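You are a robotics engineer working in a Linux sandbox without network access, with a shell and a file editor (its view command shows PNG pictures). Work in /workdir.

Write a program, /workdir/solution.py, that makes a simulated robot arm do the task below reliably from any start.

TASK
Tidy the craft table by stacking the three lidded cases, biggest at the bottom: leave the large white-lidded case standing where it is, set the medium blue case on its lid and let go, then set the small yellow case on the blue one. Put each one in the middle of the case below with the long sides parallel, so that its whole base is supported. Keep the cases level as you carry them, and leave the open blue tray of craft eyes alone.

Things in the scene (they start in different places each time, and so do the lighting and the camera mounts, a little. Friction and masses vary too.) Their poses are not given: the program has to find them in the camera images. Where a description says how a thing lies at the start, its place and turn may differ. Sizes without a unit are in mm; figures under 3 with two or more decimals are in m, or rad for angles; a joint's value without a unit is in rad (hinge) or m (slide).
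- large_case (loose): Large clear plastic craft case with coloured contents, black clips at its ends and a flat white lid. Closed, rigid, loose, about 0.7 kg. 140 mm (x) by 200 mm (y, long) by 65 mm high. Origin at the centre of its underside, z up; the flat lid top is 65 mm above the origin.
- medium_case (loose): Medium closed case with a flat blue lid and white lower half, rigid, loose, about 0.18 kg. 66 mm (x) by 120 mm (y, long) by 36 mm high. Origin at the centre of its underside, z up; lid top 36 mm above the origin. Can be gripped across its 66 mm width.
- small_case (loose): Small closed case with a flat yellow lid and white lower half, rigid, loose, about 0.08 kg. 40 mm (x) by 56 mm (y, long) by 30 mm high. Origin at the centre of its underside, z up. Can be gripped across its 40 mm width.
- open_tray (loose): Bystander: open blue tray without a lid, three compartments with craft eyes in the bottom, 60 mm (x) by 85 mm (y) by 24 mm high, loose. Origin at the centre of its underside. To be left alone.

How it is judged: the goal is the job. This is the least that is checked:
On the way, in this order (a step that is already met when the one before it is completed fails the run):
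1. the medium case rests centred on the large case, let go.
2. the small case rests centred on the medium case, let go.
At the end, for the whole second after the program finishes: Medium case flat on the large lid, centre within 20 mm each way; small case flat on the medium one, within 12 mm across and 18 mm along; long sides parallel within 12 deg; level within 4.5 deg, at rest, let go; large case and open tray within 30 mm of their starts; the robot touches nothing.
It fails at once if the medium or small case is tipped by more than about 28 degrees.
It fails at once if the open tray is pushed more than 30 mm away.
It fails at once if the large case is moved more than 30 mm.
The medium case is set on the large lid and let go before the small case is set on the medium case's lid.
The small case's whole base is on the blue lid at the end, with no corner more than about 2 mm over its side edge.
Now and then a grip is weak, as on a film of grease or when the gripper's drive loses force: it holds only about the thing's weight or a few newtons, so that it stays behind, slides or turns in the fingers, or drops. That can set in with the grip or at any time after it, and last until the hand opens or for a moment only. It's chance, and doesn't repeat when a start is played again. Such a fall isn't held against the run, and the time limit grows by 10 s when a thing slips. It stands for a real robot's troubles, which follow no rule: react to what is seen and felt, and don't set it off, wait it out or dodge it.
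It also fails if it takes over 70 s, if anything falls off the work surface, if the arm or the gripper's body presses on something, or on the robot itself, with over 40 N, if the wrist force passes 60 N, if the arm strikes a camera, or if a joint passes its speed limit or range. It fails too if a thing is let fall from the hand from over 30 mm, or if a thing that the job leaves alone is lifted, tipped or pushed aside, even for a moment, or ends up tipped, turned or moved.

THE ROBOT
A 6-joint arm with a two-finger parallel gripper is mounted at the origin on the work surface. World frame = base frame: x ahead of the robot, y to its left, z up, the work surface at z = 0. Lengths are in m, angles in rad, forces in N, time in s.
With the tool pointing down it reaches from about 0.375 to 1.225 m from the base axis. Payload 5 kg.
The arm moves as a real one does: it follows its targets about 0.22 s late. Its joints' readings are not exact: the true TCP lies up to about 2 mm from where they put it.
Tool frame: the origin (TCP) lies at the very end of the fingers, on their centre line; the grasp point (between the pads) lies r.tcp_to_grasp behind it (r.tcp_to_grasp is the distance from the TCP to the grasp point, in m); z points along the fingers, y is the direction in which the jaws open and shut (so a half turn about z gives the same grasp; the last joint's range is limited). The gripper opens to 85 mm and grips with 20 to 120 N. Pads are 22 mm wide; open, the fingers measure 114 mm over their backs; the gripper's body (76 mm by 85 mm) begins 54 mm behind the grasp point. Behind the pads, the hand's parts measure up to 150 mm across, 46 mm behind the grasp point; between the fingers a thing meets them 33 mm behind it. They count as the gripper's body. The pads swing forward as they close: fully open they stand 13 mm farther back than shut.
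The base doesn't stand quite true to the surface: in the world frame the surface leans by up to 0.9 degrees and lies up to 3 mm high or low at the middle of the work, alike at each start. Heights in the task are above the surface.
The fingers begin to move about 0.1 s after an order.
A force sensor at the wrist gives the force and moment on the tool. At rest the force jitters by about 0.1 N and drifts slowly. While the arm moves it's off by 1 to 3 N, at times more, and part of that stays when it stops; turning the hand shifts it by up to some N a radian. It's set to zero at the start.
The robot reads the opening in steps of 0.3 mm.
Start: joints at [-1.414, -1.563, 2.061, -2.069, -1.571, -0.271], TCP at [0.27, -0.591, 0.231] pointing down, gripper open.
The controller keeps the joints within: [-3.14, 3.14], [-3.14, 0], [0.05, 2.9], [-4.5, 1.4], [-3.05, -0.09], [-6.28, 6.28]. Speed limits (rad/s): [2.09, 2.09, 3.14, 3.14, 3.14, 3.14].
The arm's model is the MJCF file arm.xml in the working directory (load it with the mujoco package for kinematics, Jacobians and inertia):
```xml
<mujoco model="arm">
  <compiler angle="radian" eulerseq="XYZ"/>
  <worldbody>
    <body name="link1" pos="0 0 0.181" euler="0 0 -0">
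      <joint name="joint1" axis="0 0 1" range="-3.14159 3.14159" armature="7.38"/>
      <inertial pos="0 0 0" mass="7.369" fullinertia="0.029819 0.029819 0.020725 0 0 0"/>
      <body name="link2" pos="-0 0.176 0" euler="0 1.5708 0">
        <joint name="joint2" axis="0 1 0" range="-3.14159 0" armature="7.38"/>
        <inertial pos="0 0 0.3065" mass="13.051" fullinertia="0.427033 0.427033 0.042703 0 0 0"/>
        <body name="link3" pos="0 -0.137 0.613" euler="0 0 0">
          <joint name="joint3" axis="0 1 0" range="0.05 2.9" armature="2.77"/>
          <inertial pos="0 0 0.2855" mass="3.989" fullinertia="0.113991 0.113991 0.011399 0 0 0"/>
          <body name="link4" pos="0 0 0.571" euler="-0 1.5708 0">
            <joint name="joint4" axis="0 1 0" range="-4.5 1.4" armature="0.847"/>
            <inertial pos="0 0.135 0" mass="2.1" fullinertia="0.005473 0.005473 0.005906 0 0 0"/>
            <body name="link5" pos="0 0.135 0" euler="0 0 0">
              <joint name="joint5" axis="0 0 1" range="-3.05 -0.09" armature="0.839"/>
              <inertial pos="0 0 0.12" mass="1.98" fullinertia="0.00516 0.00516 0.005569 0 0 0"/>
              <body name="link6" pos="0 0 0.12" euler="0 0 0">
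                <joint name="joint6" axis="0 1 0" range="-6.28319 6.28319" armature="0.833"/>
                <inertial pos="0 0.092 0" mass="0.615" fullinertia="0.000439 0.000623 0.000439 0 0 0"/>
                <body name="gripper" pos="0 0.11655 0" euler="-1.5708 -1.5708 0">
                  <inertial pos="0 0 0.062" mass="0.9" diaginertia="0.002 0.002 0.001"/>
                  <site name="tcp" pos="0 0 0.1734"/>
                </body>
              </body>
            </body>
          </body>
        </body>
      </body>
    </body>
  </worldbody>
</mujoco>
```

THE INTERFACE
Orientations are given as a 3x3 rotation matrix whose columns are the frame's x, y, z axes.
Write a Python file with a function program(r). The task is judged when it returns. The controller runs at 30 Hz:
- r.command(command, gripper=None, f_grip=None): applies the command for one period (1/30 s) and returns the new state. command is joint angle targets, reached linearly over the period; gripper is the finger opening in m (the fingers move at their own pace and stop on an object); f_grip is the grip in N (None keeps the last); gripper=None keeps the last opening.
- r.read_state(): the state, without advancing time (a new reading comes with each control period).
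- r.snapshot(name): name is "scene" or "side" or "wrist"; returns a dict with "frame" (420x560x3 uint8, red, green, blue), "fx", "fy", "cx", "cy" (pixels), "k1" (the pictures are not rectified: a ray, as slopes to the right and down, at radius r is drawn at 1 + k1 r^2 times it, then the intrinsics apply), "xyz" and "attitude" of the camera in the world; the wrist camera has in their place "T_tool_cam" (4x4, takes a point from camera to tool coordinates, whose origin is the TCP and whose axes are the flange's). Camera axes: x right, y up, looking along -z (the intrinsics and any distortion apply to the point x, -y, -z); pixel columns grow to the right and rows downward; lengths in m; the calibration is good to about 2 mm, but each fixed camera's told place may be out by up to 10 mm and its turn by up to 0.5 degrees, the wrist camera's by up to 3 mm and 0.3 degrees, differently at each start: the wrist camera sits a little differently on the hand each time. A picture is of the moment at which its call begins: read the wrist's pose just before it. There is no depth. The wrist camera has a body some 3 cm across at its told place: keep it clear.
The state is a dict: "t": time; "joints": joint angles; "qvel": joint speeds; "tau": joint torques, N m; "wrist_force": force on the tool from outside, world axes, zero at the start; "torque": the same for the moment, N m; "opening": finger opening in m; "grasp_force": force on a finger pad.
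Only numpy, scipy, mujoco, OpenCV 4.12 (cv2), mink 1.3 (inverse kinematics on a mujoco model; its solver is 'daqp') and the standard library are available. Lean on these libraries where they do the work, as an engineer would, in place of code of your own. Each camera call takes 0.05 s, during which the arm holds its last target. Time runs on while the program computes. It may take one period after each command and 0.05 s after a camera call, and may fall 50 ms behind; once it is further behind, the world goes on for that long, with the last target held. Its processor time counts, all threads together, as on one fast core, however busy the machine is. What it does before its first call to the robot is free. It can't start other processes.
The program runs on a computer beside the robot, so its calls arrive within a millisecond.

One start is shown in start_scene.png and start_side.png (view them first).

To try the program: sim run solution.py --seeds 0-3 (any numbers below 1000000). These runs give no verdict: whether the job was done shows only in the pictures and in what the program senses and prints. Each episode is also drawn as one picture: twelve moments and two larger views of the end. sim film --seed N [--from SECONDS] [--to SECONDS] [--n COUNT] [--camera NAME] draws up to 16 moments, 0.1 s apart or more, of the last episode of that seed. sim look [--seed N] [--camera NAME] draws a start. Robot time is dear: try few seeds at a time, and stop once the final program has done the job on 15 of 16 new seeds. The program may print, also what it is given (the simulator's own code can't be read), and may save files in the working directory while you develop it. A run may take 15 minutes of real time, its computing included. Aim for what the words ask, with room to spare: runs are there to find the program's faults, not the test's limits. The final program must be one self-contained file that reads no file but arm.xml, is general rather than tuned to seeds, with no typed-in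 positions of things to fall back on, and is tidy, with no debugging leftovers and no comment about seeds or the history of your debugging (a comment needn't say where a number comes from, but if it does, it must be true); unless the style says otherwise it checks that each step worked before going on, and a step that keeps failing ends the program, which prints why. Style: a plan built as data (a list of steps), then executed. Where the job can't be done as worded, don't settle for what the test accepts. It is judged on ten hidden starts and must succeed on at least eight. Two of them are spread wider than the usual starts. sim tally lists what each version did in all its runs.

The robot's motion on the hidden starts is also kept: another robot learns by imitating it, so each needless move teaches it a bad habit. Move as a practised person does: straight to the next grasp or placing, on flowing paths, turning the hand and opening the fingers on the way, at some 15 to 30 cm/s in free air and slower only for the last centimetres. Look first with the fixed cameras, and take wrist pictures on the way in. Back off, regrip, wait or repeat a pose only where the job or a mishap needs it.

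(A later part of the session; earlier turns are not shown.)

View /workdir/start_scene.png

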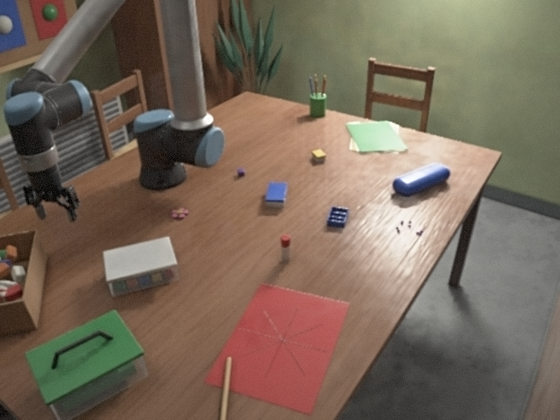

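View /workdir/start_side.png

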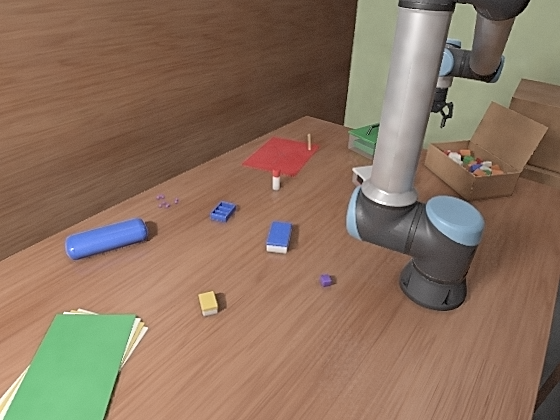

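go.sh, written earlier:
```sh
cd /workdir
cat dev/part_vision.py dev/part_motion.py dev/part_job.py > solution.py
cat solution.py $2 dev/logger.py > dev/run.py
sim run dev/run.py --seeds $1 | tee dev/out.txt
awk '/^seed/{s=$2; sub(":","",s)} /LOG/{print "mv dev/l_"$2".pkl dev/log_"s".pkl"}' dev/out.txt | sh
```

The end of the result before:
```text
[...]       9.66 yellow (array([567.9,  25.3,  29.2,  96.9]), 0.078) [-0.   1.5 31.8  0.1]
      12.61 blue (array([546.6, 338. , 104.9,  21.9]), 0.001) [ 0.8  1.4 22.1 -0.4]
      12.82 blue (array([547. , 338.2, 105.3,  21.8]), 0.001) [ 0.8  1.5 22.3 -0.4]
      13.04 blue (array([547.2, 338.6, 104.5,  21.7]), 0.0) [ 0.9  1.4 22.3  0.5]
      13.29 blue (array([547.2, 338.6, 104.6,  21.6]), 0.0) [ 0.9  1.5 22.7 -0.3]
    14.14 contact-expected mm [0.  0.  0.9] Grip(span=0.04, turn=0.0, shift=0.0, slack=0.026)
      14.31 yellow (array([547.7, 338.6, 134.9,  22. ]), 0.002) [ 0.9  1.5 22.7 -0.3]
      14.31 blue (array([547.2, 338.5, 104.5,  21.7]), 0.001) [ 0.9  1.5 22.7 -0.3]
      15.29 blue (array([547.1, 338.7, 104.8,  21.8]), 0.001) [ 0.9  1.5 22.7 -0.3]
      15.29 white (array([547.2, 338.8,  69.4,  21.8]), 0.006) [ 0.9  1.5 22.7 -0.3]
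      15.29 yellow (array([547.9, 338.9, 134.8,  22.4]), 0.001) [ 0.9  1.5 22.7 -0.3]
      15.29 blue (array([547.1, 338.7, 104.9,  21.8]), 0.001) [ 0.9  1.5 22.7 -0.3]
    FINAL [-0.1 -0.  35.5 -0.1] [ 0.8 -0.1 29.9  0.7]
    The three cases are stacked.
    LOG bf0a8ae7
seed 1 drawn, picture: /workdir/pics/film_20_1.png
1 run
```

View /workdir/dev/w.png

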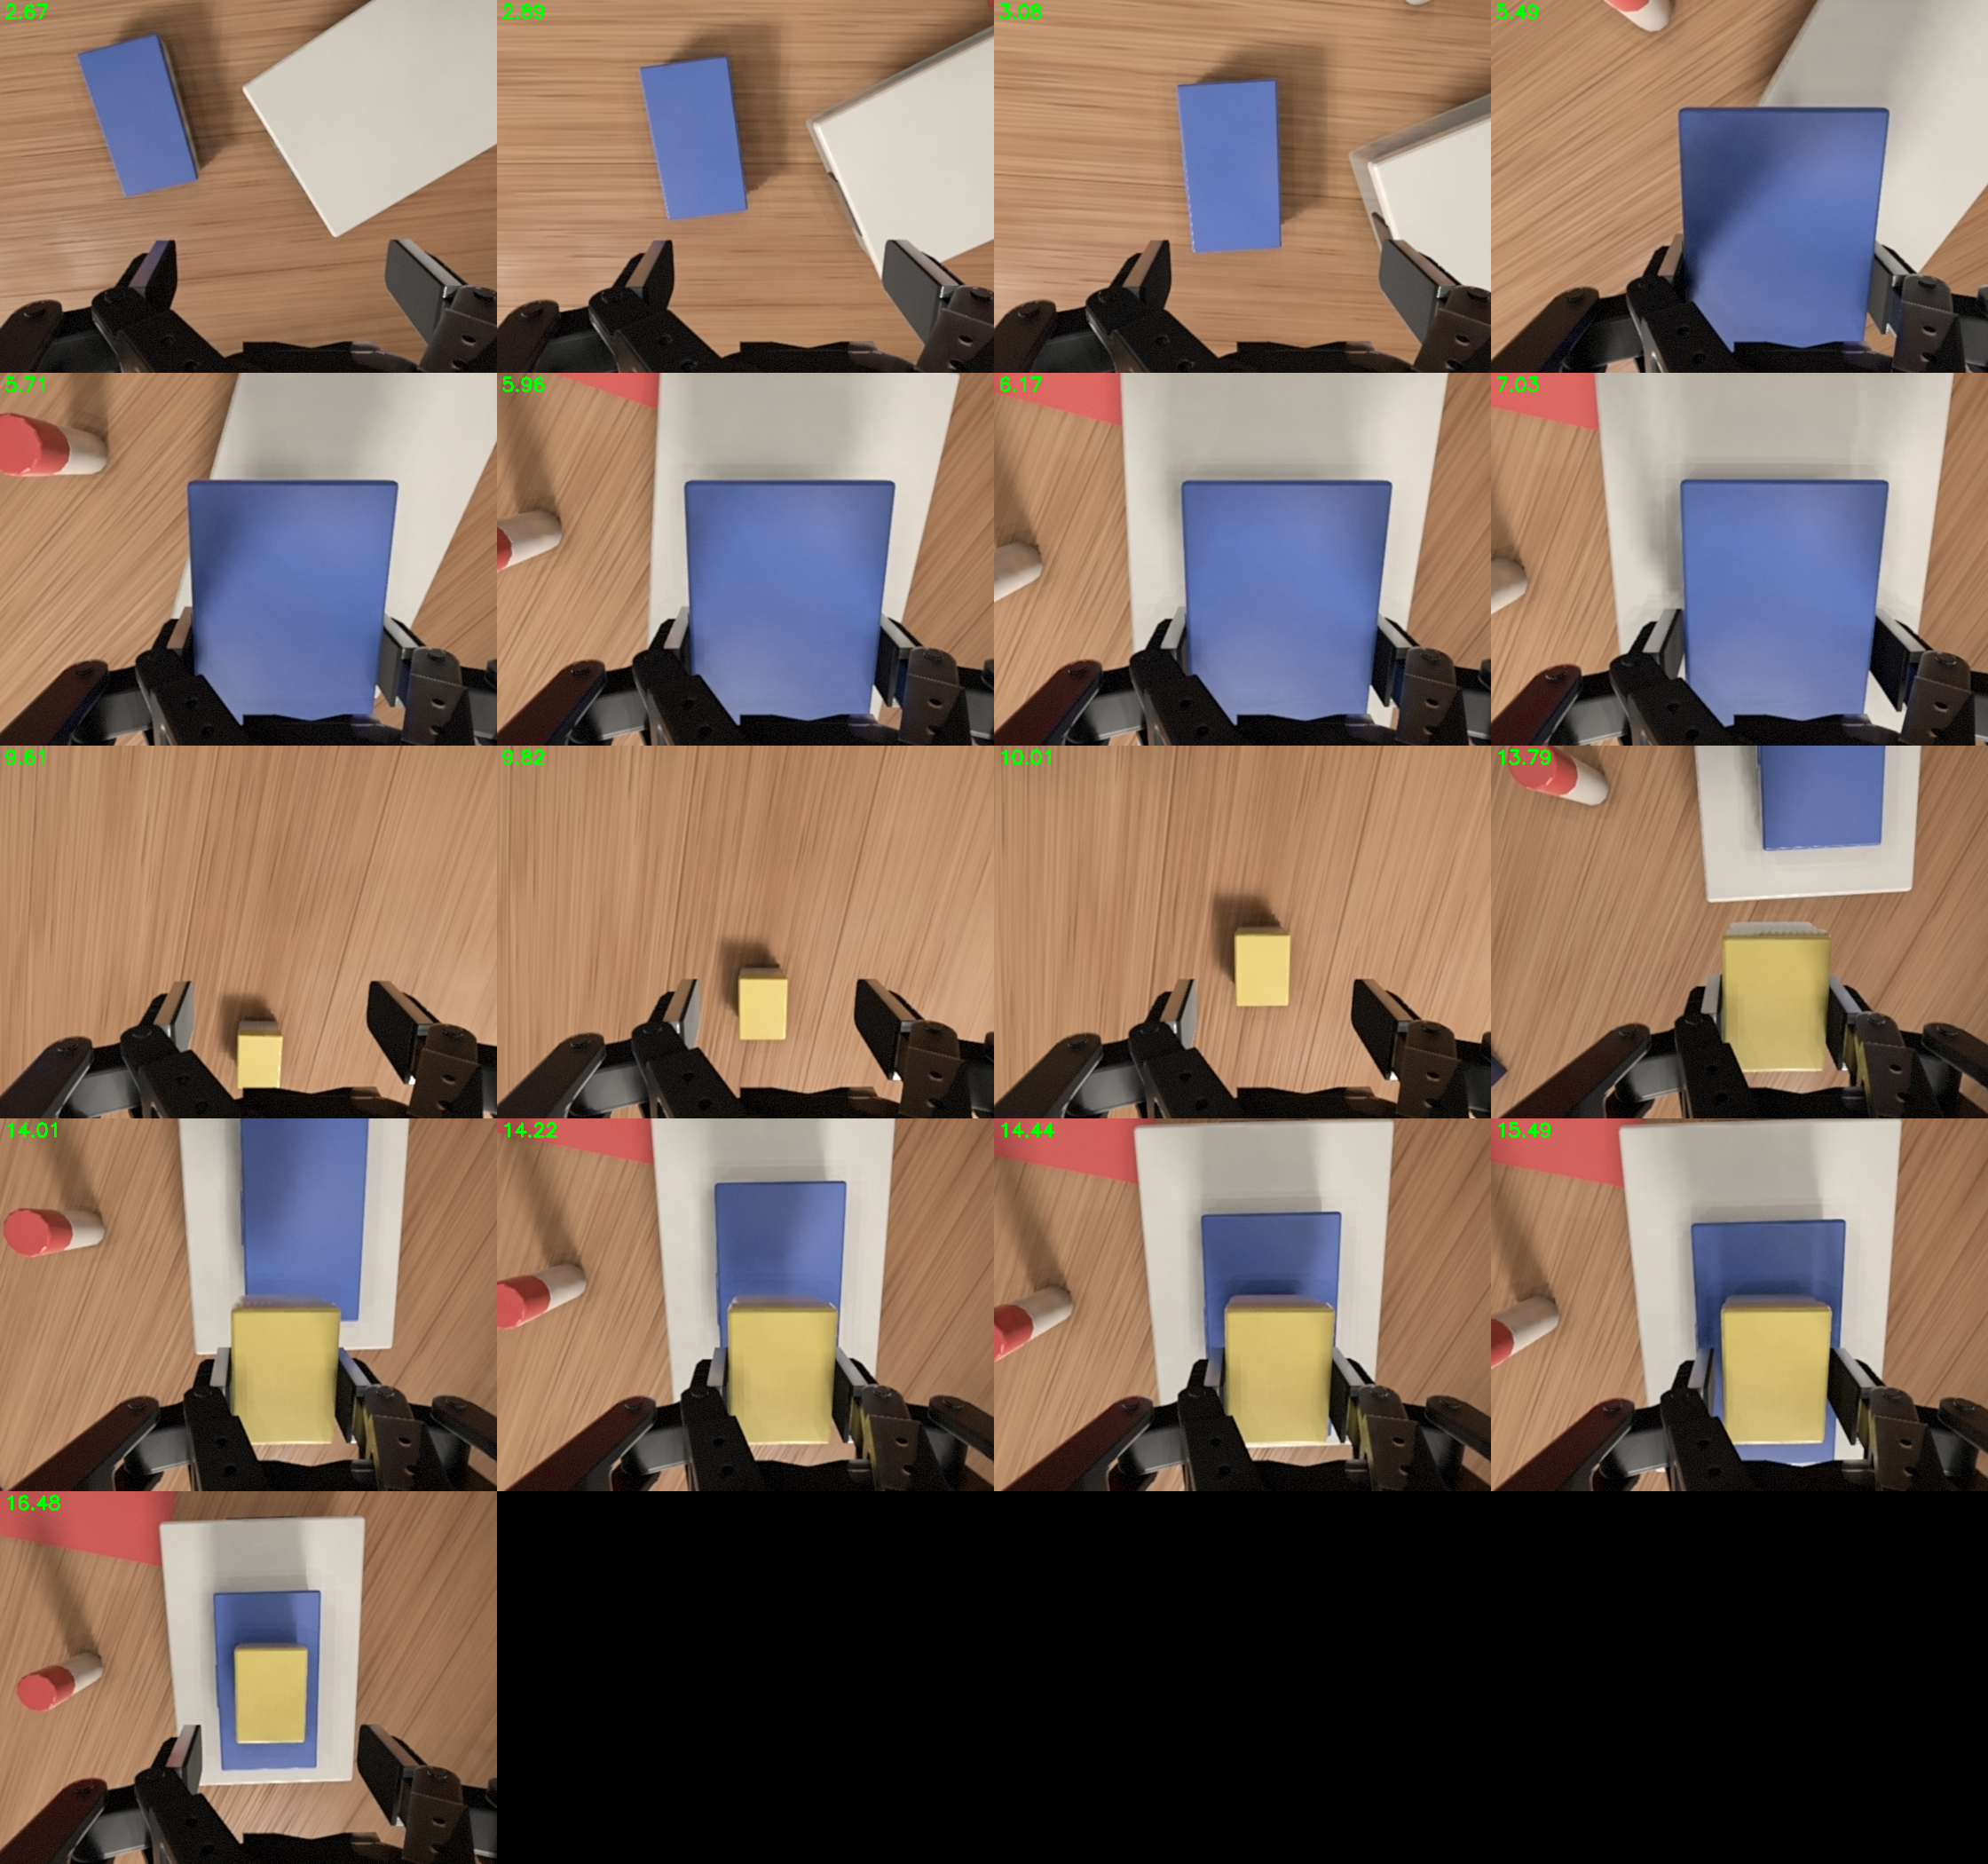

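```bash
cd /workdir; cat > dev/t2.py <<'E'
import sys; sys.path[:0]=['.','dev']
from solution import *
from show import *
np.set_printoptions(precision=1,suppress=True,linewidth=200)
F=[];K=[1e3,1e3,1e3,57.3]
for seed,c,g,idx in [(11,SMALL,(.331,.273,.033,.656),(10,11,12)),(6,SMALL,(.474,.399,.036,1.75),(10,11,12)),(1,SMALL,(.568,.025,.03,1.69),(10,11,12)),(0,SMALL,(.471,.005,.03,3.04),(10,11,12)),(11,MEDIUM,(.4345,.098,.1009,-.48),(13,14,15))]:
  L=pickle.load(open(f'dev/log_{seed}.pkl','rb'))
  for i in idx:
    n,s,x=L['shots'][i];v=View(x,fk(s['joints']),s['opening']);g=np.array(g)
    f=fit_lid(v,c,g);print(seed,s['t'],f and (f.pose*K,f.tilt))
    p=v.project(lid_corners(c,g if c is MEDIUM else f.pose,0));k=4 if c is SMALL else 1.5;o=p.mean(0)-190/k
    im=cv2.warpAffine(v.image[...,::-1].copy(),np.array([[k,0,-k*o[0]],[0,k,-k*o[1]]]),(380,380),flags=cv2.INTER_CUBIC)
    cv2.polylines(im,[((p-o)*k).astype(np.int32)],True,(0,0,255));F.append(im)
cv2.imwrite('dev/w.png',grid(F,5))
E
python3 dev/t2.py
```

View /workdir/dev/w.png

```text
11 7.625 (array([328.5, 274.3,  31.2,  37.7]), np.float64(0.0004256867253445881))
11 7.8417 (array([330.7, 273. ,  32.7,  37.7]), np.float64(0.00022032081637987338))
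11 8.025 (array([333. , 272.5,  35.7,  37.5]), np.float64(0.0010826005969571395))
6 9.6083 (array([472.6, 404.1,  30.3, 100.7]), np.float64(0.04935090638853607))
6 9.825 (array([473.6, 400.5,  32. ,  99.7]), np.float64(0.003977026361662407))
6 10.0083 (array([474.2, 398.1,  34.4, 100. ]), np.float64(0.0020231723724688055))
1 9.2917 (array([567.8,  24.7,  26.8,  96.8]), np.float64(0.003706650404182786))
1 9.475 (array([568. ,  24.9,  26.9,  96.8]), np.float64(0.0023125705319646376))
1 9.6583 (array([567.9,  25.4,  27.3,  96.7]), np.float64(0.0015194798459560988))
0 11.8833 (array([470.7,   6.8,  27.7, 174.4]), np.float64(0.001135991343776271))
0 12.1 (array([471. ,   5.5,  28.5, 174.1]), np.float64(0.00021939420907525755))
0 12.2833 (array([470.9,   4.9,  29.3, 174.1]), np.float64(0.00041700351176836336))
11 10.5417 (array([435. ,  92. ,  98.1, -28.4]), np.float64(0.0007707696051957529))
11 10.7583 (array([435. ,  94.3,  98.1, -28. ]), np.float64(0.0002986244840225587))
11 10.975 (array([435.2,  96.8, 100. , -27.9]), np.float64(0.0008540805448986598))
```

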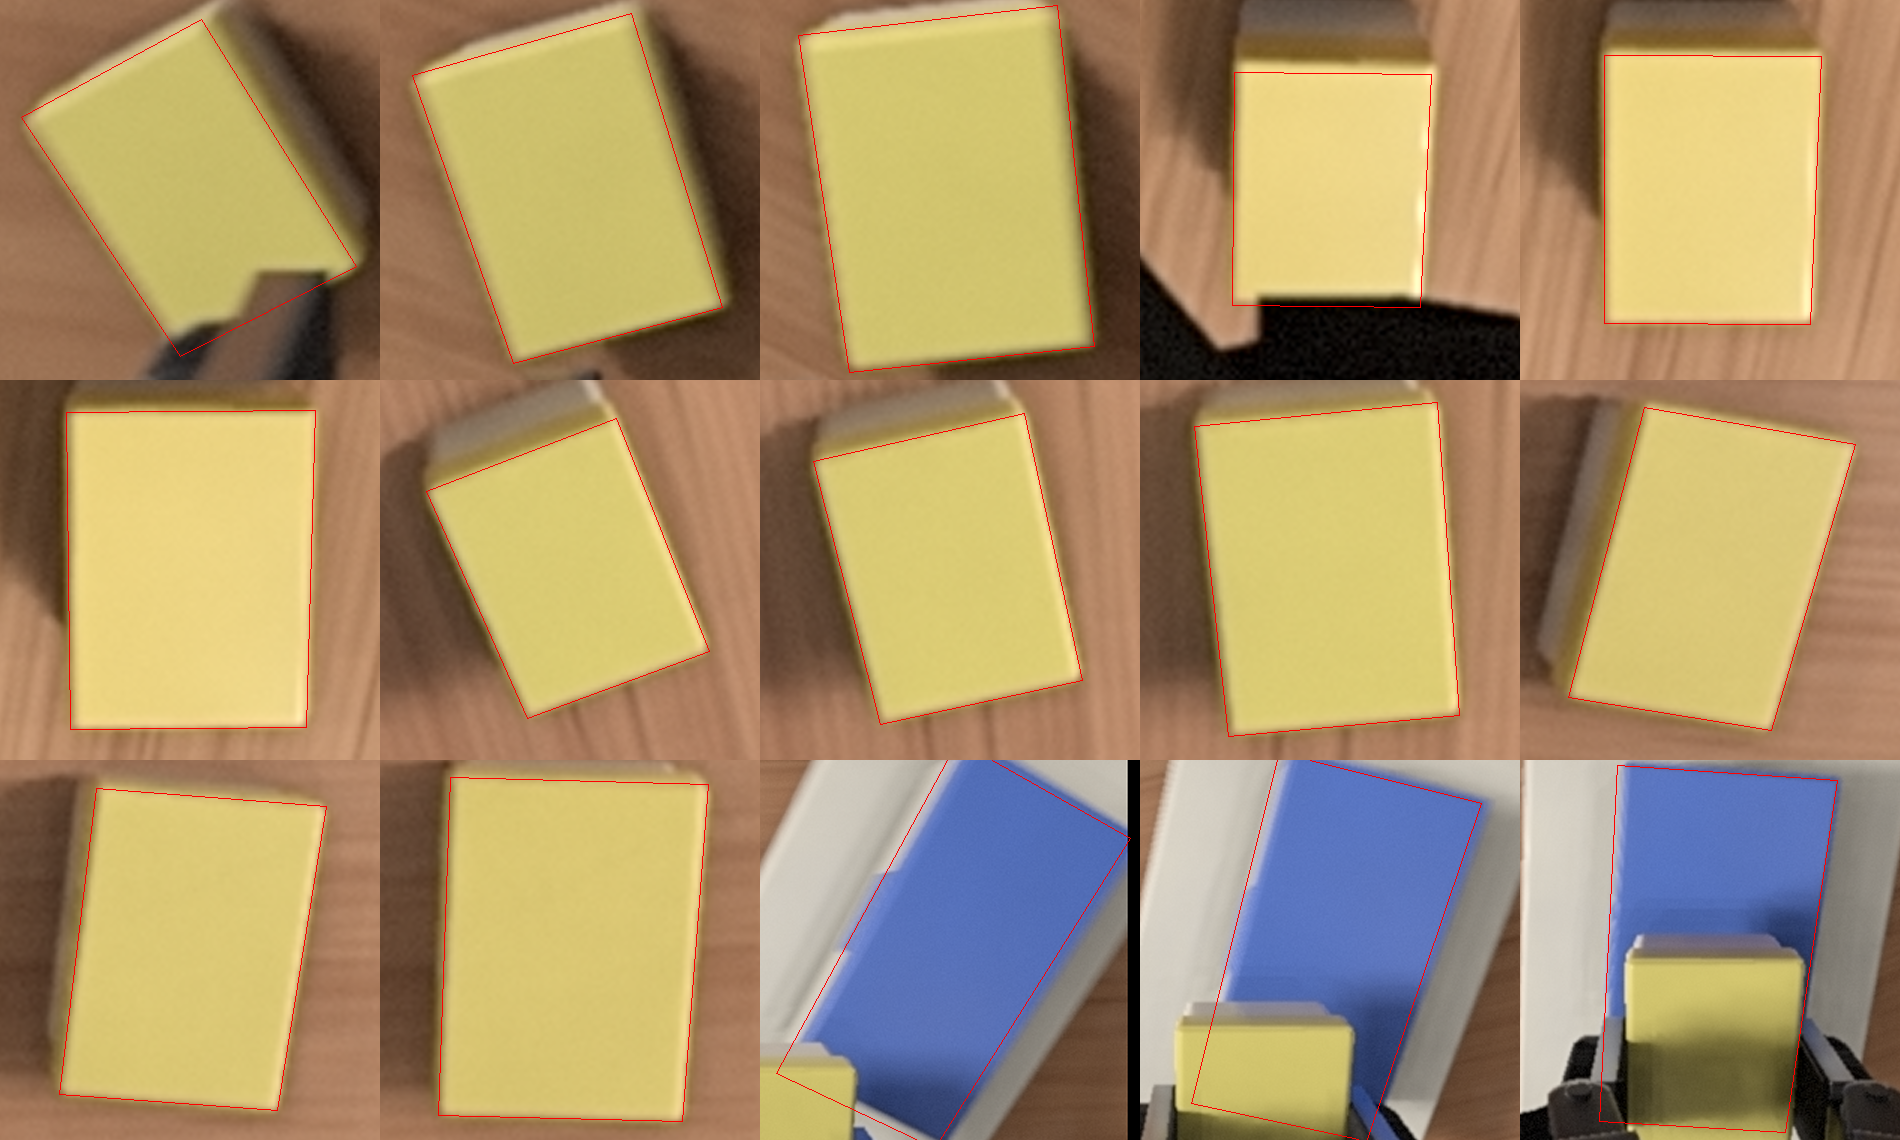

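```bash
cd /workdir; cat > dev/t3.py <<'E'
import sys; sys.path[:0]=['.','dev']
from solution import *
from show import *
np.set_printoptions(precision=1,suppress=True,linewidth=200)
K=np.array([1e3,1e3,1e3,57.3])
for seed,c,g,idx in [(11,MEDIUM,(.4345,.098,.1009,-.48),(9,13,14,15,16,17,18)),(6,MEDIUM,(.5792,-.2415,.0992,-1.096),(9,13,14,15,16,17,18)),(1,MEDIUM,(.547,.3384,.105,.379),(9,13,14,15,16,17,18)),(0,MEDIUM,(.5142,-.3318,.097,.473),(9,14,15,16,17,18)),(11,LARGE,(.434,.098,.065,-.48),(10,11,12,13,14,15,16,17,18))]:
  L=pickle.load(open(f'dev/log_{seed}.pkl','rb'));g=np.array(g)
  for i in idx:
    n,s,x=L['shots'][i];R=[]
    for dt in (0,-.01):
        v=View(x,fk(s['joints']+dt*s['qvel']),s['opening']);f=fit_lid(v,c,g);R.append(f.pose if f else g*np.nan)
    print(seed,s['t'],'err',(R[0]-g)*K,'per -10ms',(R[1]-R[0])*K,'px',v.project(g[:3]),s['qvel'])
  print()
E
python3 dev/t3.py
```

```text
11 6.3083 err [ 0.   0.1 -0.1 -0.1] per -10ms [ 0.  -0.  -0.1 -0. ] px [322.7 315.2] [ 0. -0. -0.  0. -0. -0.]
11 10.5417 err [ 0.5 -6.  -2.8 -0.9] per -10ms [-0.1  2.1  0.1  0.7] px [442.5 150. ] [-0.4  0.1 -0.  -0.  -0.   0.6]
11 10.7583 err [ 0.5 -3.7 -2.8 -0.5] per -10ms [-0.5  1.7  0.5  0.6] px [364.8 176.9] [-0.4  0.1 -0.  -0.1 -0.   0.6]
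11 10.975 err [ 0.7 -1.2 -0.9 -0.4] per -10ms [-0.5  0.8  0.5  0.3] px [317.1 222.9] [-0.2  0.2  0.  -0.2 -0.   0.3]
11 11.1917 err [ 0.1 -0.1 -1.1 -0.3] per -10ms [-0.1  0.2  0.5  0. ] px [303.9 254.1] [-0.   0.1  0.  -0.1  0.   0.1]
11 12.275 err [-0.3  0.2 -0.3 -0.2] per -10ms [-0.  0. -0. -0.] px [309.7 268.1] [-0. -0. -0.  0. -0.  0.]
11 13.225 err [-0.3  0.1 -0.3 -0.1] per -10ms [ 0.  -0.  -0.3 -0. ] px [301.  226.7] [-0.  -0.  -0.   0.1  0.  -0. ]

6 7.025 err [ 0.   0.1 -0.2 -0.1] per -10ms [-0.  0. -0. -0.] px [323.6 315. ] [ 0. -0. -0.  0. -0. -0.]
6 13.7917 err [ 0.4 -0.3 -2.9  0. ] per -10ms [-0.6  2.7 -0.1 -0.1] px [377.7 -24.5] [-0.4  0.2 -0.2 -0.   0.  -0.5]
6 14.0083 err [  8.5 -14.8  -0.8  -0.2] per -10ms [-0.4  2.5  0.6 -0. ] px [344.7 106.4] [-0.3  0.3 -0.2 -0.1  0.  -0.4]
6 14.225 err [ 0.6  0.2 -0.8 -0.4] per -10ms [-0.2  1.3  0.6  0. ] px [319.7 201.1] [-0.2  0.2 -0.1 -0.1 -0.  -0.1]
6 14.4417 err [ 0.4  0.1 -0.8 -0.3] per -10ms [-0.   0.3  0.5  0. ] px [312.8 242.9] [-0.   0.1  0.  -0.1  0.   0. ]
6 15.4917 err [ 0.2  0.2 -0.1 -0.2] per -10ms [ 0. -0. -0.  0.] px [313.4 265.1] [-0. -0. -0.  0. -0.  0.]
6 16.475 err [ 0.4  0.6 -0.3 -0. ] per -10ms [-0.  -0.  -0.3 -0. ] px [302.6 219.7] [ 0.  -0.  -0.   0.1 -0.   0. ]

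1 7.575 err [ 0.1 -0.  -0.1 -0. ] per -10ms [ 0.  0. -0.  0.] px [314.5 315.7] [-0. -0. -0.  0.  0.  0.]
1 12.6083 err [-0.4 -0.4 -0.1  0.1] per -10ms [-0.7 -2.2  0.1  0.5] px [152.1 104.3] [ 0.4  0.1 -0.1 -0.   0.   1.3]
1 12.825 err [ 0.  -0.2  0.4  0.1] per -10ms [-0.3 -2.   0.4  0.4] px [211.6 183. ] [ 0.3  0.2 -0.1 -0.1 -0.   1.2]
1 13.0417 err [ 0.2  0.2 -0.5 -0. ] per -10ms [ 0.  -1.   0.7  0.2] px [269.3 227.4] [ 0.2  0.2 -0.  -0.1 -0.   0.6]
1 13.2917 err [ 0.2  0.2 -0.4 -0.1] per -10ms [ 0.  -0.2  0.5  0.1] px [297.3 249.6] [ 0.   0.1  0.  -0.1  0.   0.1]
1 14.3083 err [ 0.2  0.1 -0.5 -0. ] per -10ms [ 0.  0. -0. -0.] px [305. 265.] [ 0. -0. -0.  0. -0. -0.]
1 15.2917 err [ 0.1  0.3 -0.2  0.1] per -10ms [ 0.   0.  -0.3 -0. ] px [296.4 219. ] [ 0.  -0.  -0.   0.1  0.   0. ]

0 10.2333 err [-1.   0.6  0.1 -0. ] per -10ms [-0.   0.  -0.1  0. ] px [320.6 321.8] [ 0. -0. -0.  0. -0. -0.]
0 14.85 err [ 1.9 -2.4  0.3 -0.2] per -10ms [-1.   2.4 -0.2 -0.3] px [-21.5 210.8] [-0.4  0.2 -0.2 -0.  -0.  -0.8]
0 15.0667 err [ 1.1 -1.5 -1.4  0.1] per -10ms [-0.8  2.5  0.1 -0.3] px [ 86.  196.7] [-0.3  0.3 -0.2 -0.1 -0.  -0.8]
0 15.2833 err [ 0.2 -0.7 -2.3 -0. ] per -10ms [-0.5  2.3  0.4 -0.3] px [193.6 205.4] [-0.3  0.3 -0.2 -0.1  0.  -0.7]
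0 16.7667 err [-0.9  0.9 -1.8  0.5] per -10ms [ 0.   0.  -0.   0.1] px [309.7 270.5] [-0. -0. -0.  0. -0.  0.]
0 17.8167 err [-0.   0.4 -0.9 -0. ] per -10ms [-0.  -0.  -0.4  0. ] px [298.1 213.6] [ 0.  -0.  -0.   0.1 -0.  -0. ]

11 7.625 err [-11.8 -14.1 -24.    1. ] per -10ms [-0.6 -2.3 -0.3 -0.5] px [460.6 152.8] [ 0.4  0.   0.  -0.   0.  -0.6]
11 7.8417 err [nan nan nan nan] per -10ms [nan nan nan nan] px [534.  185.7] [ 0.4  0.2  0.1 -0.3  0.  -0.6]
11 8.025 err [nan nan nan nan] per -10ms [nan nan nan nan] px [608.3 233.5] [ 0.3  0.3  0.2 -0.5 -0.  -0.4]
11 10.5417 err [nan nan nan nan] per -10ms [nan nan nan nan] px [417.4 144.1] [-0.4  0.1 -0.  -0.  -0.   0.6]
11 10.7583 err [ 0.1 -1.9  0.9 -0.7] per -10ms [-0.5  1.7  0.4  0.5] px [351.5 166.9] [-0.4  0.1 -0.  -0.1 -0.   0.6]
11 10.975 err [ 0.5 -1.1 -0.3 -0.5] per -10ms [-0.5  0.9  0.6  0.3] px [311.  205.4] [-0.2  0.2  0.  -0.2 -0.   0.3]
11 11.1917 err [ 0.3 -0.4 -0.5 -0.3] per -10ms [-0.1  0.2  0.5  0.1] px [299.7 230.7] [-0.   0.1  0.  -0.1  0.   0.1]
11 12.275 err [-0.1 -0.1 -1.5 -0.2] per -10ms [-0.  -0.  -0.1  0. ] px [304.3 240.9] [-0. -0. -0.  0. -0.  0.]
11 13.225 err [-0.  -0.   0.6 -0.2] per -10ms [ 0.  -0.  -0.3 -0. ] px [297.9 211.1] [-0.  -0.  -0.   0.1  0.  -0. ]
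```

```bash
cd /workdir; PYTHONPATH=dev python3 - <<'E'
from ed import Ed
v=Ed('vision')
v.span("    # Where a side faces the camera","    def pixels(",'''    # Where a side faces the camera the colour ends at the skirt's lower edge, less sharply.
    eye = (view.position - guess[:3]) @ rot_z(guess[3])
    facing = np.maximum(np.sum((eye - outline) * outward, axis=1) / eye[2], 0.0)
    outline[facing > 0, 2] = -case.skirt
    weight = 0.8 / (1 + 8 * facing)
    if not case.skirt:
        weight[facing > 0.12] = 0.0

''')
v.span("    if np.sum(abs(result.fun","def find_edges",'''    good[good] = abs(result.fun[:-6]) < 1.0
    params = start + sigma * change
    if good.sum() < min_sides * per_side or (abs(params[2] - guess[2]) > 0.015 and not may_tilt):
        return None
    long_sides, ends = good.reshape(2, 2, per_side).sum(axis=(0, 2))
    return Fit(params[:4], np.hypot(*params[4:]), min(long_sides, ends) >= 5)


''')
v.rep("    tilt: float\n","    tilt: float\n    complete: bool  # both a long side and an end were seen\n")
v.rep('''    return fit_lid(view, case, pose if score > 0.2 else guess, may_tilt=True, min_sides=2.5)''','''    if score < 0.2:
        return fit_lid(view, case, guess, min_sides=2.5)
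    return fit_lid(view, case, pose, min_sides=2.5) or fit_lid(view, case, pose, may_tilt=True, min_sides=3.2)''')
j=Ed('job')
j.rep("looks=(0.2, 0.14, 0.09))\n","looks=(0.19, 0.12, LAST_LOOK))\n        passing = move.remaining_over(self.lids[step.onto], within=0.2)\n")
j.rep('''                self.steer_to_case(move, case)
''','''                self.steer_to_case(move, case, step.onto)
            elif 0.22 < move.remaining < passing and step.onto not in self.sighted:
                self.glimpse(arm.wrist_view(move)[0], step.onto)
                passing = 0.0
''')
j.span("    def steer_to_case","    def close_on",'''    def glimpse(self, view, case):
        """Measure a lid that is needed later, if it happens to be in the picture."""
        fit = None if case in self.sighted else fit_lid(view, case, self.lids[case], min_sides=1.3)
        if fit and fit.complete:
            self.note(case, fit)

    def steer_to_case(self, move, case, onto):
        view, _ = self.arm.wrist_view(move)
        self.note(case, sight(view, case, self.lids[case]))
        self.glimpse(view, onto)
        goal = self.grip.hand_pose(case, self.lids[case], move.goal[3])
        if len(move.looks) < 2 and case not in self.sighted:
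            self.arm.halt(move)
            raise StepFailed(f"the wrist camera does not show the {case.name}")
        if np.linalg.norm((goal - move.goal) * METRIC) > max(0.012, 0.6 * (move.remaining - 0.04)):
            self.arm.halt(move)
            raise StepFailed(f"the {case.name} lies too far off to steer to")
        move.retarget(goal, settled_at=0.045)

''')
j.rep("CONTACT_FORCE = ","LAST_LOOK = 0.07           # path left to a grasp when the last picture is due\nCONTACT_FORCE = ")
j.rep('''        goal = self.place_pose(case, onto, arm.target[3])
''','''        if onto not in self.sighted:
            # Err towards the wrist camera's side, where the lid's end comes into view.
            self.lids[onto][:3] += rot_z(self.place_pose(case, onto, arm.target[3])[3]) @ (0.01, 0, 0)
        goal = self.place_pose(case, onto, arm.target[3])
''')
j.rep("looks=(0.1, 0.045, 0.014, 0.003)","looks=(0.13, 0.06, 0.018, 0.003)")
j.span("        self.note(onto, fit_lid(view, onto, self.lids[onto], view.without(case, compose","        move.retarget(self.place_pose",'''        below = fit_lid(view, onto, self.lids[onto], view.without(case, compose(hand, self.in_hand)))
        self.note(onto, below)
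        if not below and len(move.looks) < 2:
            creep += 0.01
''')
j.span("    def note(","    def is_seated",'''    def note(self, case, fit):
        """Take in a wrist measurement. The first one also shows the fixed cameras' common error."""
        if not fit:
            return
        if fit.complete:
            if not self.survey_corrected:
                error = (fit.pose - self.lids[case]) * (1, 1, 0, 0)
                self.lids = {other: lid + error for other, lid in self.lids.items()}
                self.survey_corrected = True
            self.sighted.add(case)
        self.lids[case] = fit.pose

''')
j.rep("        self.grip = None\n","        self.survey_corrected = False\n        self.grip = None\n")
m=Ed('motion')
m.rep("    def look_due",'''    def remaining_over(self, place, within):
        """The path left when the lagging hand passes over a place, or 0 if it stays farther off."""
        distances = np.linalg.norm(self.poses[:, :2] - place[:2], axis=1)
        if distances.min() > within:
            return 0.0
        return np.interp(self.times[distances.argmin()] + ARM_LAG, self.times, self.lengths_left)

    def look_due''')
m.rep("CRUISE_SPEED = ","ARM_LAG = 0.22\nCRUISE_SPEED = ")
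E
sed -i 's/round(float(fit.tilt),3))/round(float(fit.tilt),3),bool(fit.complete))/' dev/logger.py
sh dev/go.sh 2-6 | grep -v drawn
```

```text
seed 2: ran (18.0 s, 0.17 s of it while the program computed)
  peaks (forces smoothed over 0.04 s; joint_speed as a share of its limit): {'wrist_N': 15.95, 'joint_speed': 0.33}
  printed:
      3.17 white (array([460.5,  39.2,  64.9,  19.2]), 0.003, True) None
      4.18 blue (array([522.4, 429.7,  37.3,  42.4]), 0.001, True) None
      4.43 blue (array([521.8, 426.3,  39.9,  42.4]), 0.002, True) None
      4.62 blue (array([521.5, 425.1,  40.1,  42.4]), 0.002, True) None
      7.20 white None [ 1.2 -0.9 33.1  0.2]
      7.45 white (array([459.8,  35.1,  64.5,  19.2]), 0.0, False) [ 1.2 -1.2 32.7  0.4]
      7.70 white (array([459.8,  35. ,  64.2,  19.1]), 0.0, False) [ 1.  -1.1 32.8  0.2]
      7.98 white (array([462.3,  36.2,  64.6,  19.3]), 0.001, True) [ 1.  -1.  32.7  0.2]
    8.90 contact-expected mm [-0.1  0.  -0.3] Grip(span=0.066, turn=0.0, shift=0.0, slack=0.026)
      9.10 blue (array([ 462.7,   36. ,  100.4, -160.9]), 0.001, True) [ 1.  -1.  32.7  0.2]
      9.10 white (array([462.2,  36.4,  64.9,  19.3]), 0.0, False) [ 1.  -1.  32.7  0.2]
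      10.58 yellow (array([ 562.3, -284.9,   19.3,   11.9]), 0.0, True) [ 1.  -1.  32.7  0.2]
      10.83 yellow (array([ 561.2, -283.4,   20.9,   11.8]), 0.0, True) [ 1.  -1.  32.7  0.2]
      10.98 yellow (array([ 559.8, -282.3,   23.6,   11.7]), 0.001, True) [ 1.  -1.  32.7  0.2]
      13.50 blue (array([ 461.9,   39. ,  100.7, -160.6]), 0.0, False) [ 0.6 -0.9 23.1 -0.3]
      13.75 blue (array([ 461. ,   43. ,   91.8, -160.8]), 0.001, True) [-0.7 -1.1 22.1  0.4]
      14.00 blue (array([ 462.6,   37.5,   97.8, -160.9]), 0.0, True) [-1.8 -1.3 21.3  0.6]
      14.28 blue (array([ 463.1,   36.3,   99.7, -160.8]), 0.0, True) [-2.  -1.2 20.8  1. ]
    15.50 contact-expected mm [-0.1  0.  -2. ] Grip(span=0.04, turn=0.0, shift=0.0, slack=0.026)
      15.67 yellow (array([ 462.6,   35.7,  128.7, -161.4]), 0.012, True) [-2.  -1.2 20.8  1. ]
      15.67 blue (array([ 463.2,   36.4,   98.9, -160.6]), 0.023, True) [-2.  -1.2 20.8  1. ]
      16.65 blue (array([ 463.3,   36.4,   99.8, -160.9]), 0.001, True) [-2.  -1.2 20.8  1. ]
      16.65 white (array([462.7,  36.5,  65.5,  19.1]), 0.003, True) [-2.  -1.2 20.8  1. ]
      16.65 yellow (array([ 462. ,   35.7,  128. , -161.9]), 0.002, True) [-2.  -1.2 20.8  1. ]
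      16.65 blue (array([ 463.3,   36.4,   99.8, -161. ]), 0.001, True) [-2.  -1.2 20.8  1. ]
    FINAL [ 0.6 -0.2 34.3 -0. ] [ 1.5  0.3 28.2 -0.9]
    The three cases are stacked.
    LOG af1ac73b
seed 3: ran (15.7 s, 0.15 s of it while the program computed)
  peaks (forces smoothed over 0.04 s; joint_speed as a share of its limit): {'wrist_N': 13.81, 'joint_speed': 0.26}
  printed:
      1.88 blue (array([ 569.1, -288.5,   32.2,  152.4]), 0.001, True) None
      2.13 blue (array([ 568.7, -289.4,   33.3,  152.5]), 0.001, True) None
      2.28 blue (array([ 568.3, -289.5,   33.2,  152.5]), 0.001, True) None
      5.63 white None [ 0.3 -0.3 32.4  0. ]
      5.88 white (array([516.7, 300.3,  69.4,   1.4]), 0.0, True) [ 0.2 -0.6 31.9  0.2]
      6.13 white (array([516.9, 299.1,  69.4,   1.4]), 0.0, True) [ 0.1 -0.5 31.9  0.1]
      6.42 white (array([517. , 298.9,  69.5,   1.4]), 0.001, True) [ 0.1 -0.5 31.7  0.1]
    7.23 contact-expected mm [-0.  -0.  -0.3] Grip(span=0.066, turn=0.0, shift=0.0, slack=0.026)
      7.43 blue (array([517.2, 298.7, 105.2,   1.4]), 0.001, True) [ 0.1 -0.5 31.7  0.1]
      7.43 white (array([517. , 298.7,  69.5,   1.5]), 0.002, False) [ 0.1 -0.5 31.7  0.1]
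      8.78 yellow (array([519.2,  23.1,  32.6, 162.2]), 0.0, True) [ 0.1 -0.5 31.7  0.1]
      9.03 yellow (array([518. ,  22.2,  30.2, 162.2]), 0.0, True) [ 0.1 -0.5 31.7  0.1]
      9.22 yellow (array([517.7,  22.4,  30.3, 162.1]), 0.0, True) [ 0.1 -0.5 31.7  0.1]
      11.53 blue (array([516.8, 301.8, 104.4,   1.3]), 0.0, True) [-1.7 -0.5 22.2  0.8]
      11.78 blue (array([516.9, 302.9, 100. ,   1.2]), 0.0, True) [-1.3 -0.5 22.1  0.3]
      12.03 blue (array([517.1, 299.6, 104.1,   1. ]), 0.0, True) [-1.5 -0.6 22.2  0.8]
      12.32 blue (array([517.2, 299. , 104.6,   1.2]), 0.0, True) [-1.7 -0.5 21.7  0.7]
    13.20 contact-expected mm [-0.  -0.   0.4] Grip(span=0.04, turn=0.0, shift=0.0, slack=0.026)
      13.37 yellow (array([517.9, 298.7, 134.8,   0.8]), 0.023, True) [-1.7 -0.5 21.7  0.7]
      13.37 blue (array([517. , 298.5, 102.8,   1.7]), 0.031, True) [-1.7 -0.5 21.7  0.7]
      14.35 blue (array([517.2, 299.3, 104.7,   1.3]), 0.002, True) [-1.7 -0.5 21.7  0.7]
      14.35 white (array([516.9, 299.3,  69.8,   1.4]), 0.005, True) [-1.7 -0.5 21.7  0.7]
      14.35 yellow (array([518.9, 299.3, 134.5,   0.4]), 0.001, True) [-1.7 -0.5 21.7  0.7]
      14.35 blue (array([517.2, 299.3, 104.7,   1.3]), 0.001, True) [-1.7 -0.5 21.7  0.7]
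    FINAL [ 0.3  0.  34.9 -0.1] [ 1.7 -0.1 29.9 -0.9]
    The three cases are stacked.
    LOG 75a42376
seed 4: ran (23.47 s, 0.33 s of it while the program computed)
  peaks (forces smoothed over 0.04 s; joint_speed as a share of its limit): {'wrist_N': 18.9, 'joint_speed': 0.36}
  printed:
      2.92 white (array([525.2, -30.9,  61.3, 129. ]), 0.001, True) None
      3.67 blue (array([538.5, 310.9,  33.4, 143.4]), 0.001, True) None
      3.92 blue (array([538.5, 308.3,  37.2, 143.6]), 0.001, True) None
      4.11 blue (array([538.9, 307.8,  37.7, 143.7]), 0.002, True) None
      6.49 white None [ 0.4 -0.5 31.5  0. ]
      6.74 white None [ 0.4 -0.5 31.4 -0. ]
      6.99 white (array([525.9, -33.9,  61.3, 129.2]), 0.004, False) [ 0.2 -0.7 30.8  0.2]
      7.28 white (array([524. , -31.8,  61.3, 129.2]), 0.004, True) [ 0.2 -0.8 30.6  0.3]
    8.26 contact-expected mm [-0.1  0.  -1. ] Grip(span=0.066, turn=0.0, shift=0.0, slack=0.026)
      8.46 blue (array([524.6, -31.9,  97.1, -51.1]), 0.004, True) [ 0.2 -0.8 30.6  0.3]
      8.46 white (array([552.7, -67.3,  61.2, 129.1]), 0.009, False) [ 0.2 -0.8 30.6  0.3]
    place failed, recovering: the medium case is not square in the middle of the large case
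      8.61 blue None [ 0.2 -0.8 30.6  0.3]
      9.53 blue (array([525. , -31.3,  97.1, 128.9]), 0.001, True) [ 0.2 -0.8 30.6  0.3]
      9.94 blue (array([525. , -31.2,  96.7, 128.9]), 0.001, True) [ 0.2 -0.8 30.6  0.3]
      10.12 blue (array([524.9, -31.4,  97. , 128.8]), 0.002, True) [ 0.2 -0.8 30.6  0.3]
      11.18 white (array([554.3, -69.3,  61.1, 129.1]), 0.008, False) [ 0.2 -0.8 32.   0.4]
      11.72 white (array([554.5, -69.2,  61. , 129.1]), 0.004, False) [ 0.2 -0.8 32.   0.3]
      12.01 white (array([554.3, -69.4,  60.9, 129.1]), 0.001, False) [ 0.3 -0.7 32.2  0.2]
      12.29 white None [ 0.4 -0.7 32.   0.3]
    14.44 contact-expected mm [-0.   0.  -0.9] Grip(span=0.066, turn=0.0, shift=0.0, slack=0.026)
      14.64 blue (array([554.8, -69.4,  96.5, -51.1]), 0.004, True) [ 0.4 -0.7 32.   0.3]
      14.64 white None [ 0.4 -0.7 32.   0.3]
      15.72 yellow (array([ 573.6, -251.8,   25.8,  165. ]), 0.0, True) [ 0.4 -0.7 32.   0.3]
      15.97 yellow (array([ 572.1, -252.7,   23.3,  164.9]), 0.0, True) [ 0.4 -0.7 32.   0.3]
      16.16 yellow (array([ 571.9, -252.6,   23.9,  164.7]), 0.0, True) [ 0.4 -0.7 32.   0.3]
      18.27 blue (array([551.8, -67. ,  96.7, -50.9]), 0.0, True) [-2.2 -0.2 20.3  1.2]
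      18.52 blue (array([553. , -67.2,  96.7, -51.4]), 0.0, True) [-2.2 -0.4 19.7  1.1]
      18.77 blue (array([554.8, -68. ,  95.4, -52. ]), 0.0, True) [-2.4 -0.3 20.   0.9]
      19.02 blue (array([555. , -68.9,  95.7, -51.3]), 0.0, True) [-2.3 -0.3 20.   1.1]
    20.21 contact-expected mm [ 0.  -0.  -0.4] Grip(span=0.04, turn=0.0, shift=0.0, slack=0.026)
      20.38 yellow (array([556. , -70.4, 126.3, -52.2]), 0.008, True) [-2.3 -0.3 20.   1.1]
      20.38 blue (array([554.8, -69.2,  95.9, -51. ]), 0.0, True) [-2.3 -0.3 20.   1.1]
      21.36 blue (array([555.1, -68.8,  96.9, -51. ]), 0.002, True) [-2.3 -0.3 20.   1.1]
      21.36 white (array([538.1, -48.8,  61.2, 128.9]), 0.004, False) [-2.3 -0.3 20.   1.1]
    FINAL [-26.2  -0.7  35.7   0.1] [ 1.8 -0.3 29.4 -1.2]
    withdraw failed, recovering: the medium case is not square in the middle of the large case
      21.51 yellow (array([556.6, -70.4, 126.4, 127.6]), 0.001, True) [-2.3 -0.3 20.   1.1]
      21.62 blue (array([555.1, -68.8,  96.8, -51.1]), 0.002, True) [-2.3 -0.3 20.   1.1]
      21.62 white (array([523.6, -34.3,  54. , 130.8]), 0.108, True) [-2.3 -0.3 20.   1.1]
    FINAL [-46.7  -1.4  42.8  -1.9] [ 2.2  0.2 29.6 -1.3]
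    withdraw failed, recovering: the medium case is not square in the middle of the large case
      21.77 yellow (array([556.6, -70.4, 126.4, 127.5]), 0.001, True) [-2.3 -0.3 20.   1.1]
      21.88 blue (array([555.1, -68.8,  96.8, -51.1]), 0.002, True) [-2.3 -0.3 20.   1.1]
      21.88 white (array([523.8, -34.6,  54.3, 130.8]), 0.102, True) [-2.3 -0.3 20.   1.1]
    FINAL [-46.4  -1.4  42.5  -1.9] [ 2.2  0.1 29.6 -1.3]
    withdraw failed, recovering: the medium case is not square in the middle of the large case
      22.02 yellow (array([556.6, -70.5, 126.3, 127.6]), 0.001, True) [-2.3 -0.3 20.   1.1]
      22.12 blue (array([555.1, -68.8,  96.8, -51.1]), 0.002, True) [-2.3 -0.3 20.   1.1]
      22.12 white (array([523.8, -34.6,  54.3, 130.8]), 0.101, True) [-2.3 -0.3 20.   1.1]
    FINAL [-46.4  -1.3  42.5  -1.9] [ 2.2  0.1 29.5 -1.3]
    Stopped: withdraw failed 4 times: the medium case is not square in the middle of the large case
    LOG b3ed15ce
seed 5: ran (25.17 s, 0.49 s of it while the program computed)
  peaks (forces smoothed over 0.04 s; joint_speed as a share of its limit): {'wrist_N': 17.55, 'joint_speed': 0.35}
  printed:
      1.68 white (array([ 438. , -355.3,   59.4,   80.2]), 0.001, True) None
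      2.29 blue (array([475.2, -63.6,  29. , 120. ]), 0.0, True) None
      2.54 blue (array([474.4, -65.9,  32.4, 120.5]), 0.0, True) None
      2.73 blue (array([474.7, -66.5,  33.5, 120.4]), 0.002, True) None
      5.04 white None [ 0.3 -1.3 32.1  0.1]
      5.29 white (array([ 437.2, -355.1,   59.3,   80.3]), 0.002, False) [ 0.4 -1.3 32.1 -0.1]
      5.54 white (array([ 436.9, -355. ,   59. ,   80.2]), 0.004, False) [ 0.3 -1.4 31.9 -0. ]
      5.83 white (array([ 436.8, -353.6,   59. ,   80.5]), 0.003, True) [ 0.3 -1.4 31.9 -0. ]
    6.71 contact-expected mm [-0.   0.1 -0.3] Grip(span=0.066, turn=0.0, shift=0.0, slack=0.026)
      6.91 blue (array([ 437. , -353.9,   94.6,  -99.5]), 0.002, True) [ 0.3 -1.4 31.9 -0. ]
      6.91 white (array([ 428.7, -400.7,   58.8,   80.3]), 0.007, False) [ 0.3 -1.4 31.9 -0. ]
    place failed, recovering: the medium case is not square in the middle of the large case
      7.06 blue None [ 0.3 -1.4 31.9 -0. ]
      8.03 blue (array([ 437.6, -353.7,   94.1,   80.4]), 0.002, True) [ 0.3 -1.4 31.9 -0. ]
      8.44 blue (array([ 437.6, -353.8,   93.8,   80.4]), 0.002, True) [ 0.3 -1.4 31.9 -0. ]
      8.62 blue (array([ 437.4, -353.9,   94.3,   80.4]), 0.005, True) [ 0.3 -1.4 31.9 -0. ]
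      9.68 white (array([ 428.2, -403.4,   58.8,   80.3]), 0.008, False) [ 0.  -1.5 32.5  0.2]
      10.22 white (array([ 428.5, -403.4,   58.4,   80.1]), 0.002, False) [ 0.1 -1.4 32.7  0. ]
      10.51 white None [ 0.1 -1.3 33.  -0.1]
      10.79 white None [ 0.3 -1.4 32.9 -0. ]
    12.61 contact-expected mm [ 0.  -0.  -0.2] Grip(span=0.066, turn=0.0, shift=0.0, slack=0.026)
      12.81 blue (array([ 428.7, -403.8,   94.1,  -99.9]), 0.002, True) [ 0.3 -1.4 32.9 -0. ]
      12.81 white None [ 0.3 -1.4 32.9 -0. ]
      15.59 yellow (array([542.2, 219.5,  25.7,   2.2]), 0.0, True) [ 0.3 -1.4 32.9 -0. ]
      15.84 yellow (array([542.1, 217.2,  26.7,   1.7]), 0.0, True) [ 0.3 -1.4 32.9 -0. ]
      16.02 yellow (array([541.1, 215.9,  29.3,   2. ]), 0.001, True) [ 0.3 -1.4 32.9 -0. ]
      19.74 blue (array([ 429.6, -404.6,   93.3,  -99.7]), 0.0, True) [ 2.  -1.  22.8 -0.5]
      19.99 blue (array([ 429.3, -403.8,   93.3, -100. ]), 0.0, False) [-1.6 -1.2 21.1  1.8]
      20.24 blue (array([ 429.2, -404. ,   93.4,  -99.9]), 0.0, True) [-1.4 -1.1 21.5  1.5]
      20.49 blue (array([ 429.1, -403.9,   93.1,  -99.9]), 0.0, True) [-1.4 -1.1 21.4  1.3]
    21.77 contact-expected mm [-0.   0.  -0.3] Grip(span=0.04, turn=0.0, shift=0.0, slack=0.026)
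      21.94 yellow (array([ 428.8, -405.8,  124.2, -101. ]), 0.037, True) [-1.4 -1.1 21.4  1.3]
      21.94 blue (array([ 429. , -403.7,   93.3,  -99.9]), 0.0, True) [-1.4 -1.1 21.4  1.3]
      22.93 blue (array([ 429.3, -403.7,   94.1, -100. ]), 0.003, True) [-1.4 -1.1 21.4  1.3]
      22.93 white (array([ 432.8, -378.8,   59. ,   80.2]), 0.004, False) [-1.4 -1.1 21.4  1.3]
    FINAL [-25.1  -0.8  35.2  -0.2] [ 2.2 -0.1 30.  -1. ]
    withdraw failed, recovering: the medium case is not square in the middle of the large case
      23.07 yellow (array([ 429.1, -406.2,  124. ,   78.7]), 0.001, True) [-1.4 -1.1 21.4  1.3]
      23.23 blue (array([ 429.3, -403.7,   94.1, -100. ]), 0.003, True) [-1.4 -1.1 21.4  1.3]
      23.23 white (array([ 434.5, -355.9,   50. ,   82.2]), 0.124, True) [-1.4 -1.1 21.4  1.3]
    FINAL [-48.   -1.4  44.1  -2.2] [ 2.6  0.2 29.9 -1.3]
    withdraw failed, recovering: the medium case is not square in the middle of the large case
      23.38 yellow (array([ 429.1, -406.1,  123.7,   78.7]), 0.001, True) [-1.4 -1.1 21.4  1.3]
      23.52 blue (array([ 429.4, -403.7,   94. , -100. ]), 0.003, True) [-1.4 -1.1 21.4  1.3]
      23.52 white (array([ 434.3, -356.3,   50.3,   82.2]), 0.116, True) [-1.4 -1.1 21.4  1.3]
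    FINAL [-47.6  -1.6  43.8  -2.2] [ 2.4  0.2 29.6 -1.3]
    withdraw failed, recovering: the medium case is not square in the middle of the large case
      23.68 yellow (array([ 429.1, -406.2,  123.9,   78.6]), 0.001, True) [-1.4 -1.1 21.4  1.3]
      23.82 blue (array([ 429.3, -403.7,   94.1, -100. ]), 0.003, True) [-1.4 -1.1 21.4  1.3]
      23.82 white (array([ 434.2, -356.2,   50. ,   82.3]), 0.115, True) [-1.4 -1.1 21.4  1.3]
    FINAL [-47.7  -1.6  44.1  -2.2] [ 2.5  0.2 29.8 -1.4]
    Stopped: withdraw failed 4 times: the medium case is not square in the middle of the large case
    LOG f906a354
seed 6: ran (17.92 s, 0.15 s of it while the program computed)
  peaks (forces smoothed over 0.04 s; joint_speed as a share of its limit): {'wrist_N': 14.68, 'joint_speed': 0.27}
  printed:
      2.48 white (array([ 583.5, -248.4,   62.9,  117.4]), 0.003, True) None
      2.73 blue (array([583.1, -42.7,  36.6,   7.9]), 0.001, True) None
      2.98 blue (array([583.4, -43.6,  37.3,   7.9]), 0.001, True) None
      3.17 blue (array([583.4, -43.7,  37.3,   8. ]), 0.001, True) None
      5.45 white None [-0.1 -1.2 32.  -0.1]
      5.70 white None [-0.2 -1.4 31.9  0. ]
      5.95 white (array([ 582.5, -247.4,   63. ,  117.3]), 0.004, False) [-0.2 -1.5 31.7  0. ]
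      6.23 white (array([ 582.7, -248. ,   63. ,  117.4]), 0.005, True) [-0.2 -1.5 31.7  0.1]
    6.95 contact-expected mm [-0.1  0.   0.7] Grip(span=0.066, turn=0.0, shift=0.0, slack=0.026)
      7.12 blue (array([ 582.7, -248.3,   99.1,  -62.7]), 0.004, True) [-0.2 -1.5 31.7  0.1]
      7.12 white (array([ 582. , -247. ,   63. ,  117.4]), 0.006, True) [-0.2 -1.5 31.7  0.1]
      9.73 yellow (array([473.3, 401.5,  33.1, 100.3]), 0.001, True) [-0.2 -1.5 31.7  0.1]
      9.98 yellow (array([474.2, 398.2,  35.4, 100.1]), 0.001, True) [-0.2 -1.5 31.7  0.1]
      10.17 yellow (array([474.5, 397.1,  36.1, 100.1]), 0.001, True) [-0.2 -1.5 31.7  0.1]
      13.78 blue (array([ 583.5, -249.6,   96. ,  -62.7]), 0.0, True) [-0.8 -1.7 21.1  1.7]
      14.03 blue (array([ 583.5, -248.1,   97.9,  -62.6]), 0.0, True) [-0.7 -1.7 20.7  1.7]
      14.28 blue (array([ 583.3, -248.2,   98.3,  -63.1]), 0.001, True) [-0.5 -1.6 21.   1.6]
      14.53 blue (array([ 583.1, -248.2,   98.2,  -63. ]), 0.0, True) [-0.6 -1.6 20.9  1.7]
    15.42 contact-expected mm [ 0.   0.  -0.7] Grip(span=0.04, turn=0.0, shift=0.0, slack=0.026)
      15.58 yellow (array([ 583.5, -249. ,  128.1,  -63.2]), 0.009, True) [-0.6 -1.6 20.9  1.7]
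      15.58 blue (array([ 582.7, -248.1,   98.3,  -62.8]), 0.003, True) [-0.6 -1.6 20.9  1.7]
      16.57 blue (array([ 583.1, -247.7,   98.8,  -62.8]), 0.002, True) [-0.6 -1.6 20.9  1.7]
      16.57 white (array([ 583.2, -247.8,   63.8,  117.2]), 0.017, True) [-0.6 -1.6 20.9  1.7]
      16.57 yellow (array([ 584. , -249.1,  126.7,  -63.6]), 0.001, True) [-0.6 -1.6 20.9  1.7]
      16.57 blue (array([ 583.1, -247.7,   98.8,  -62.8]), 0.002, True) [-0.6 -1.6 20.9  1.7]
    FINAL [ 0.1  0.1 35.   0.1] [ 1.6  0.2 27.8 -0.8]
    The three cases are stacked.
    LOG 9933cfab
5 run
```

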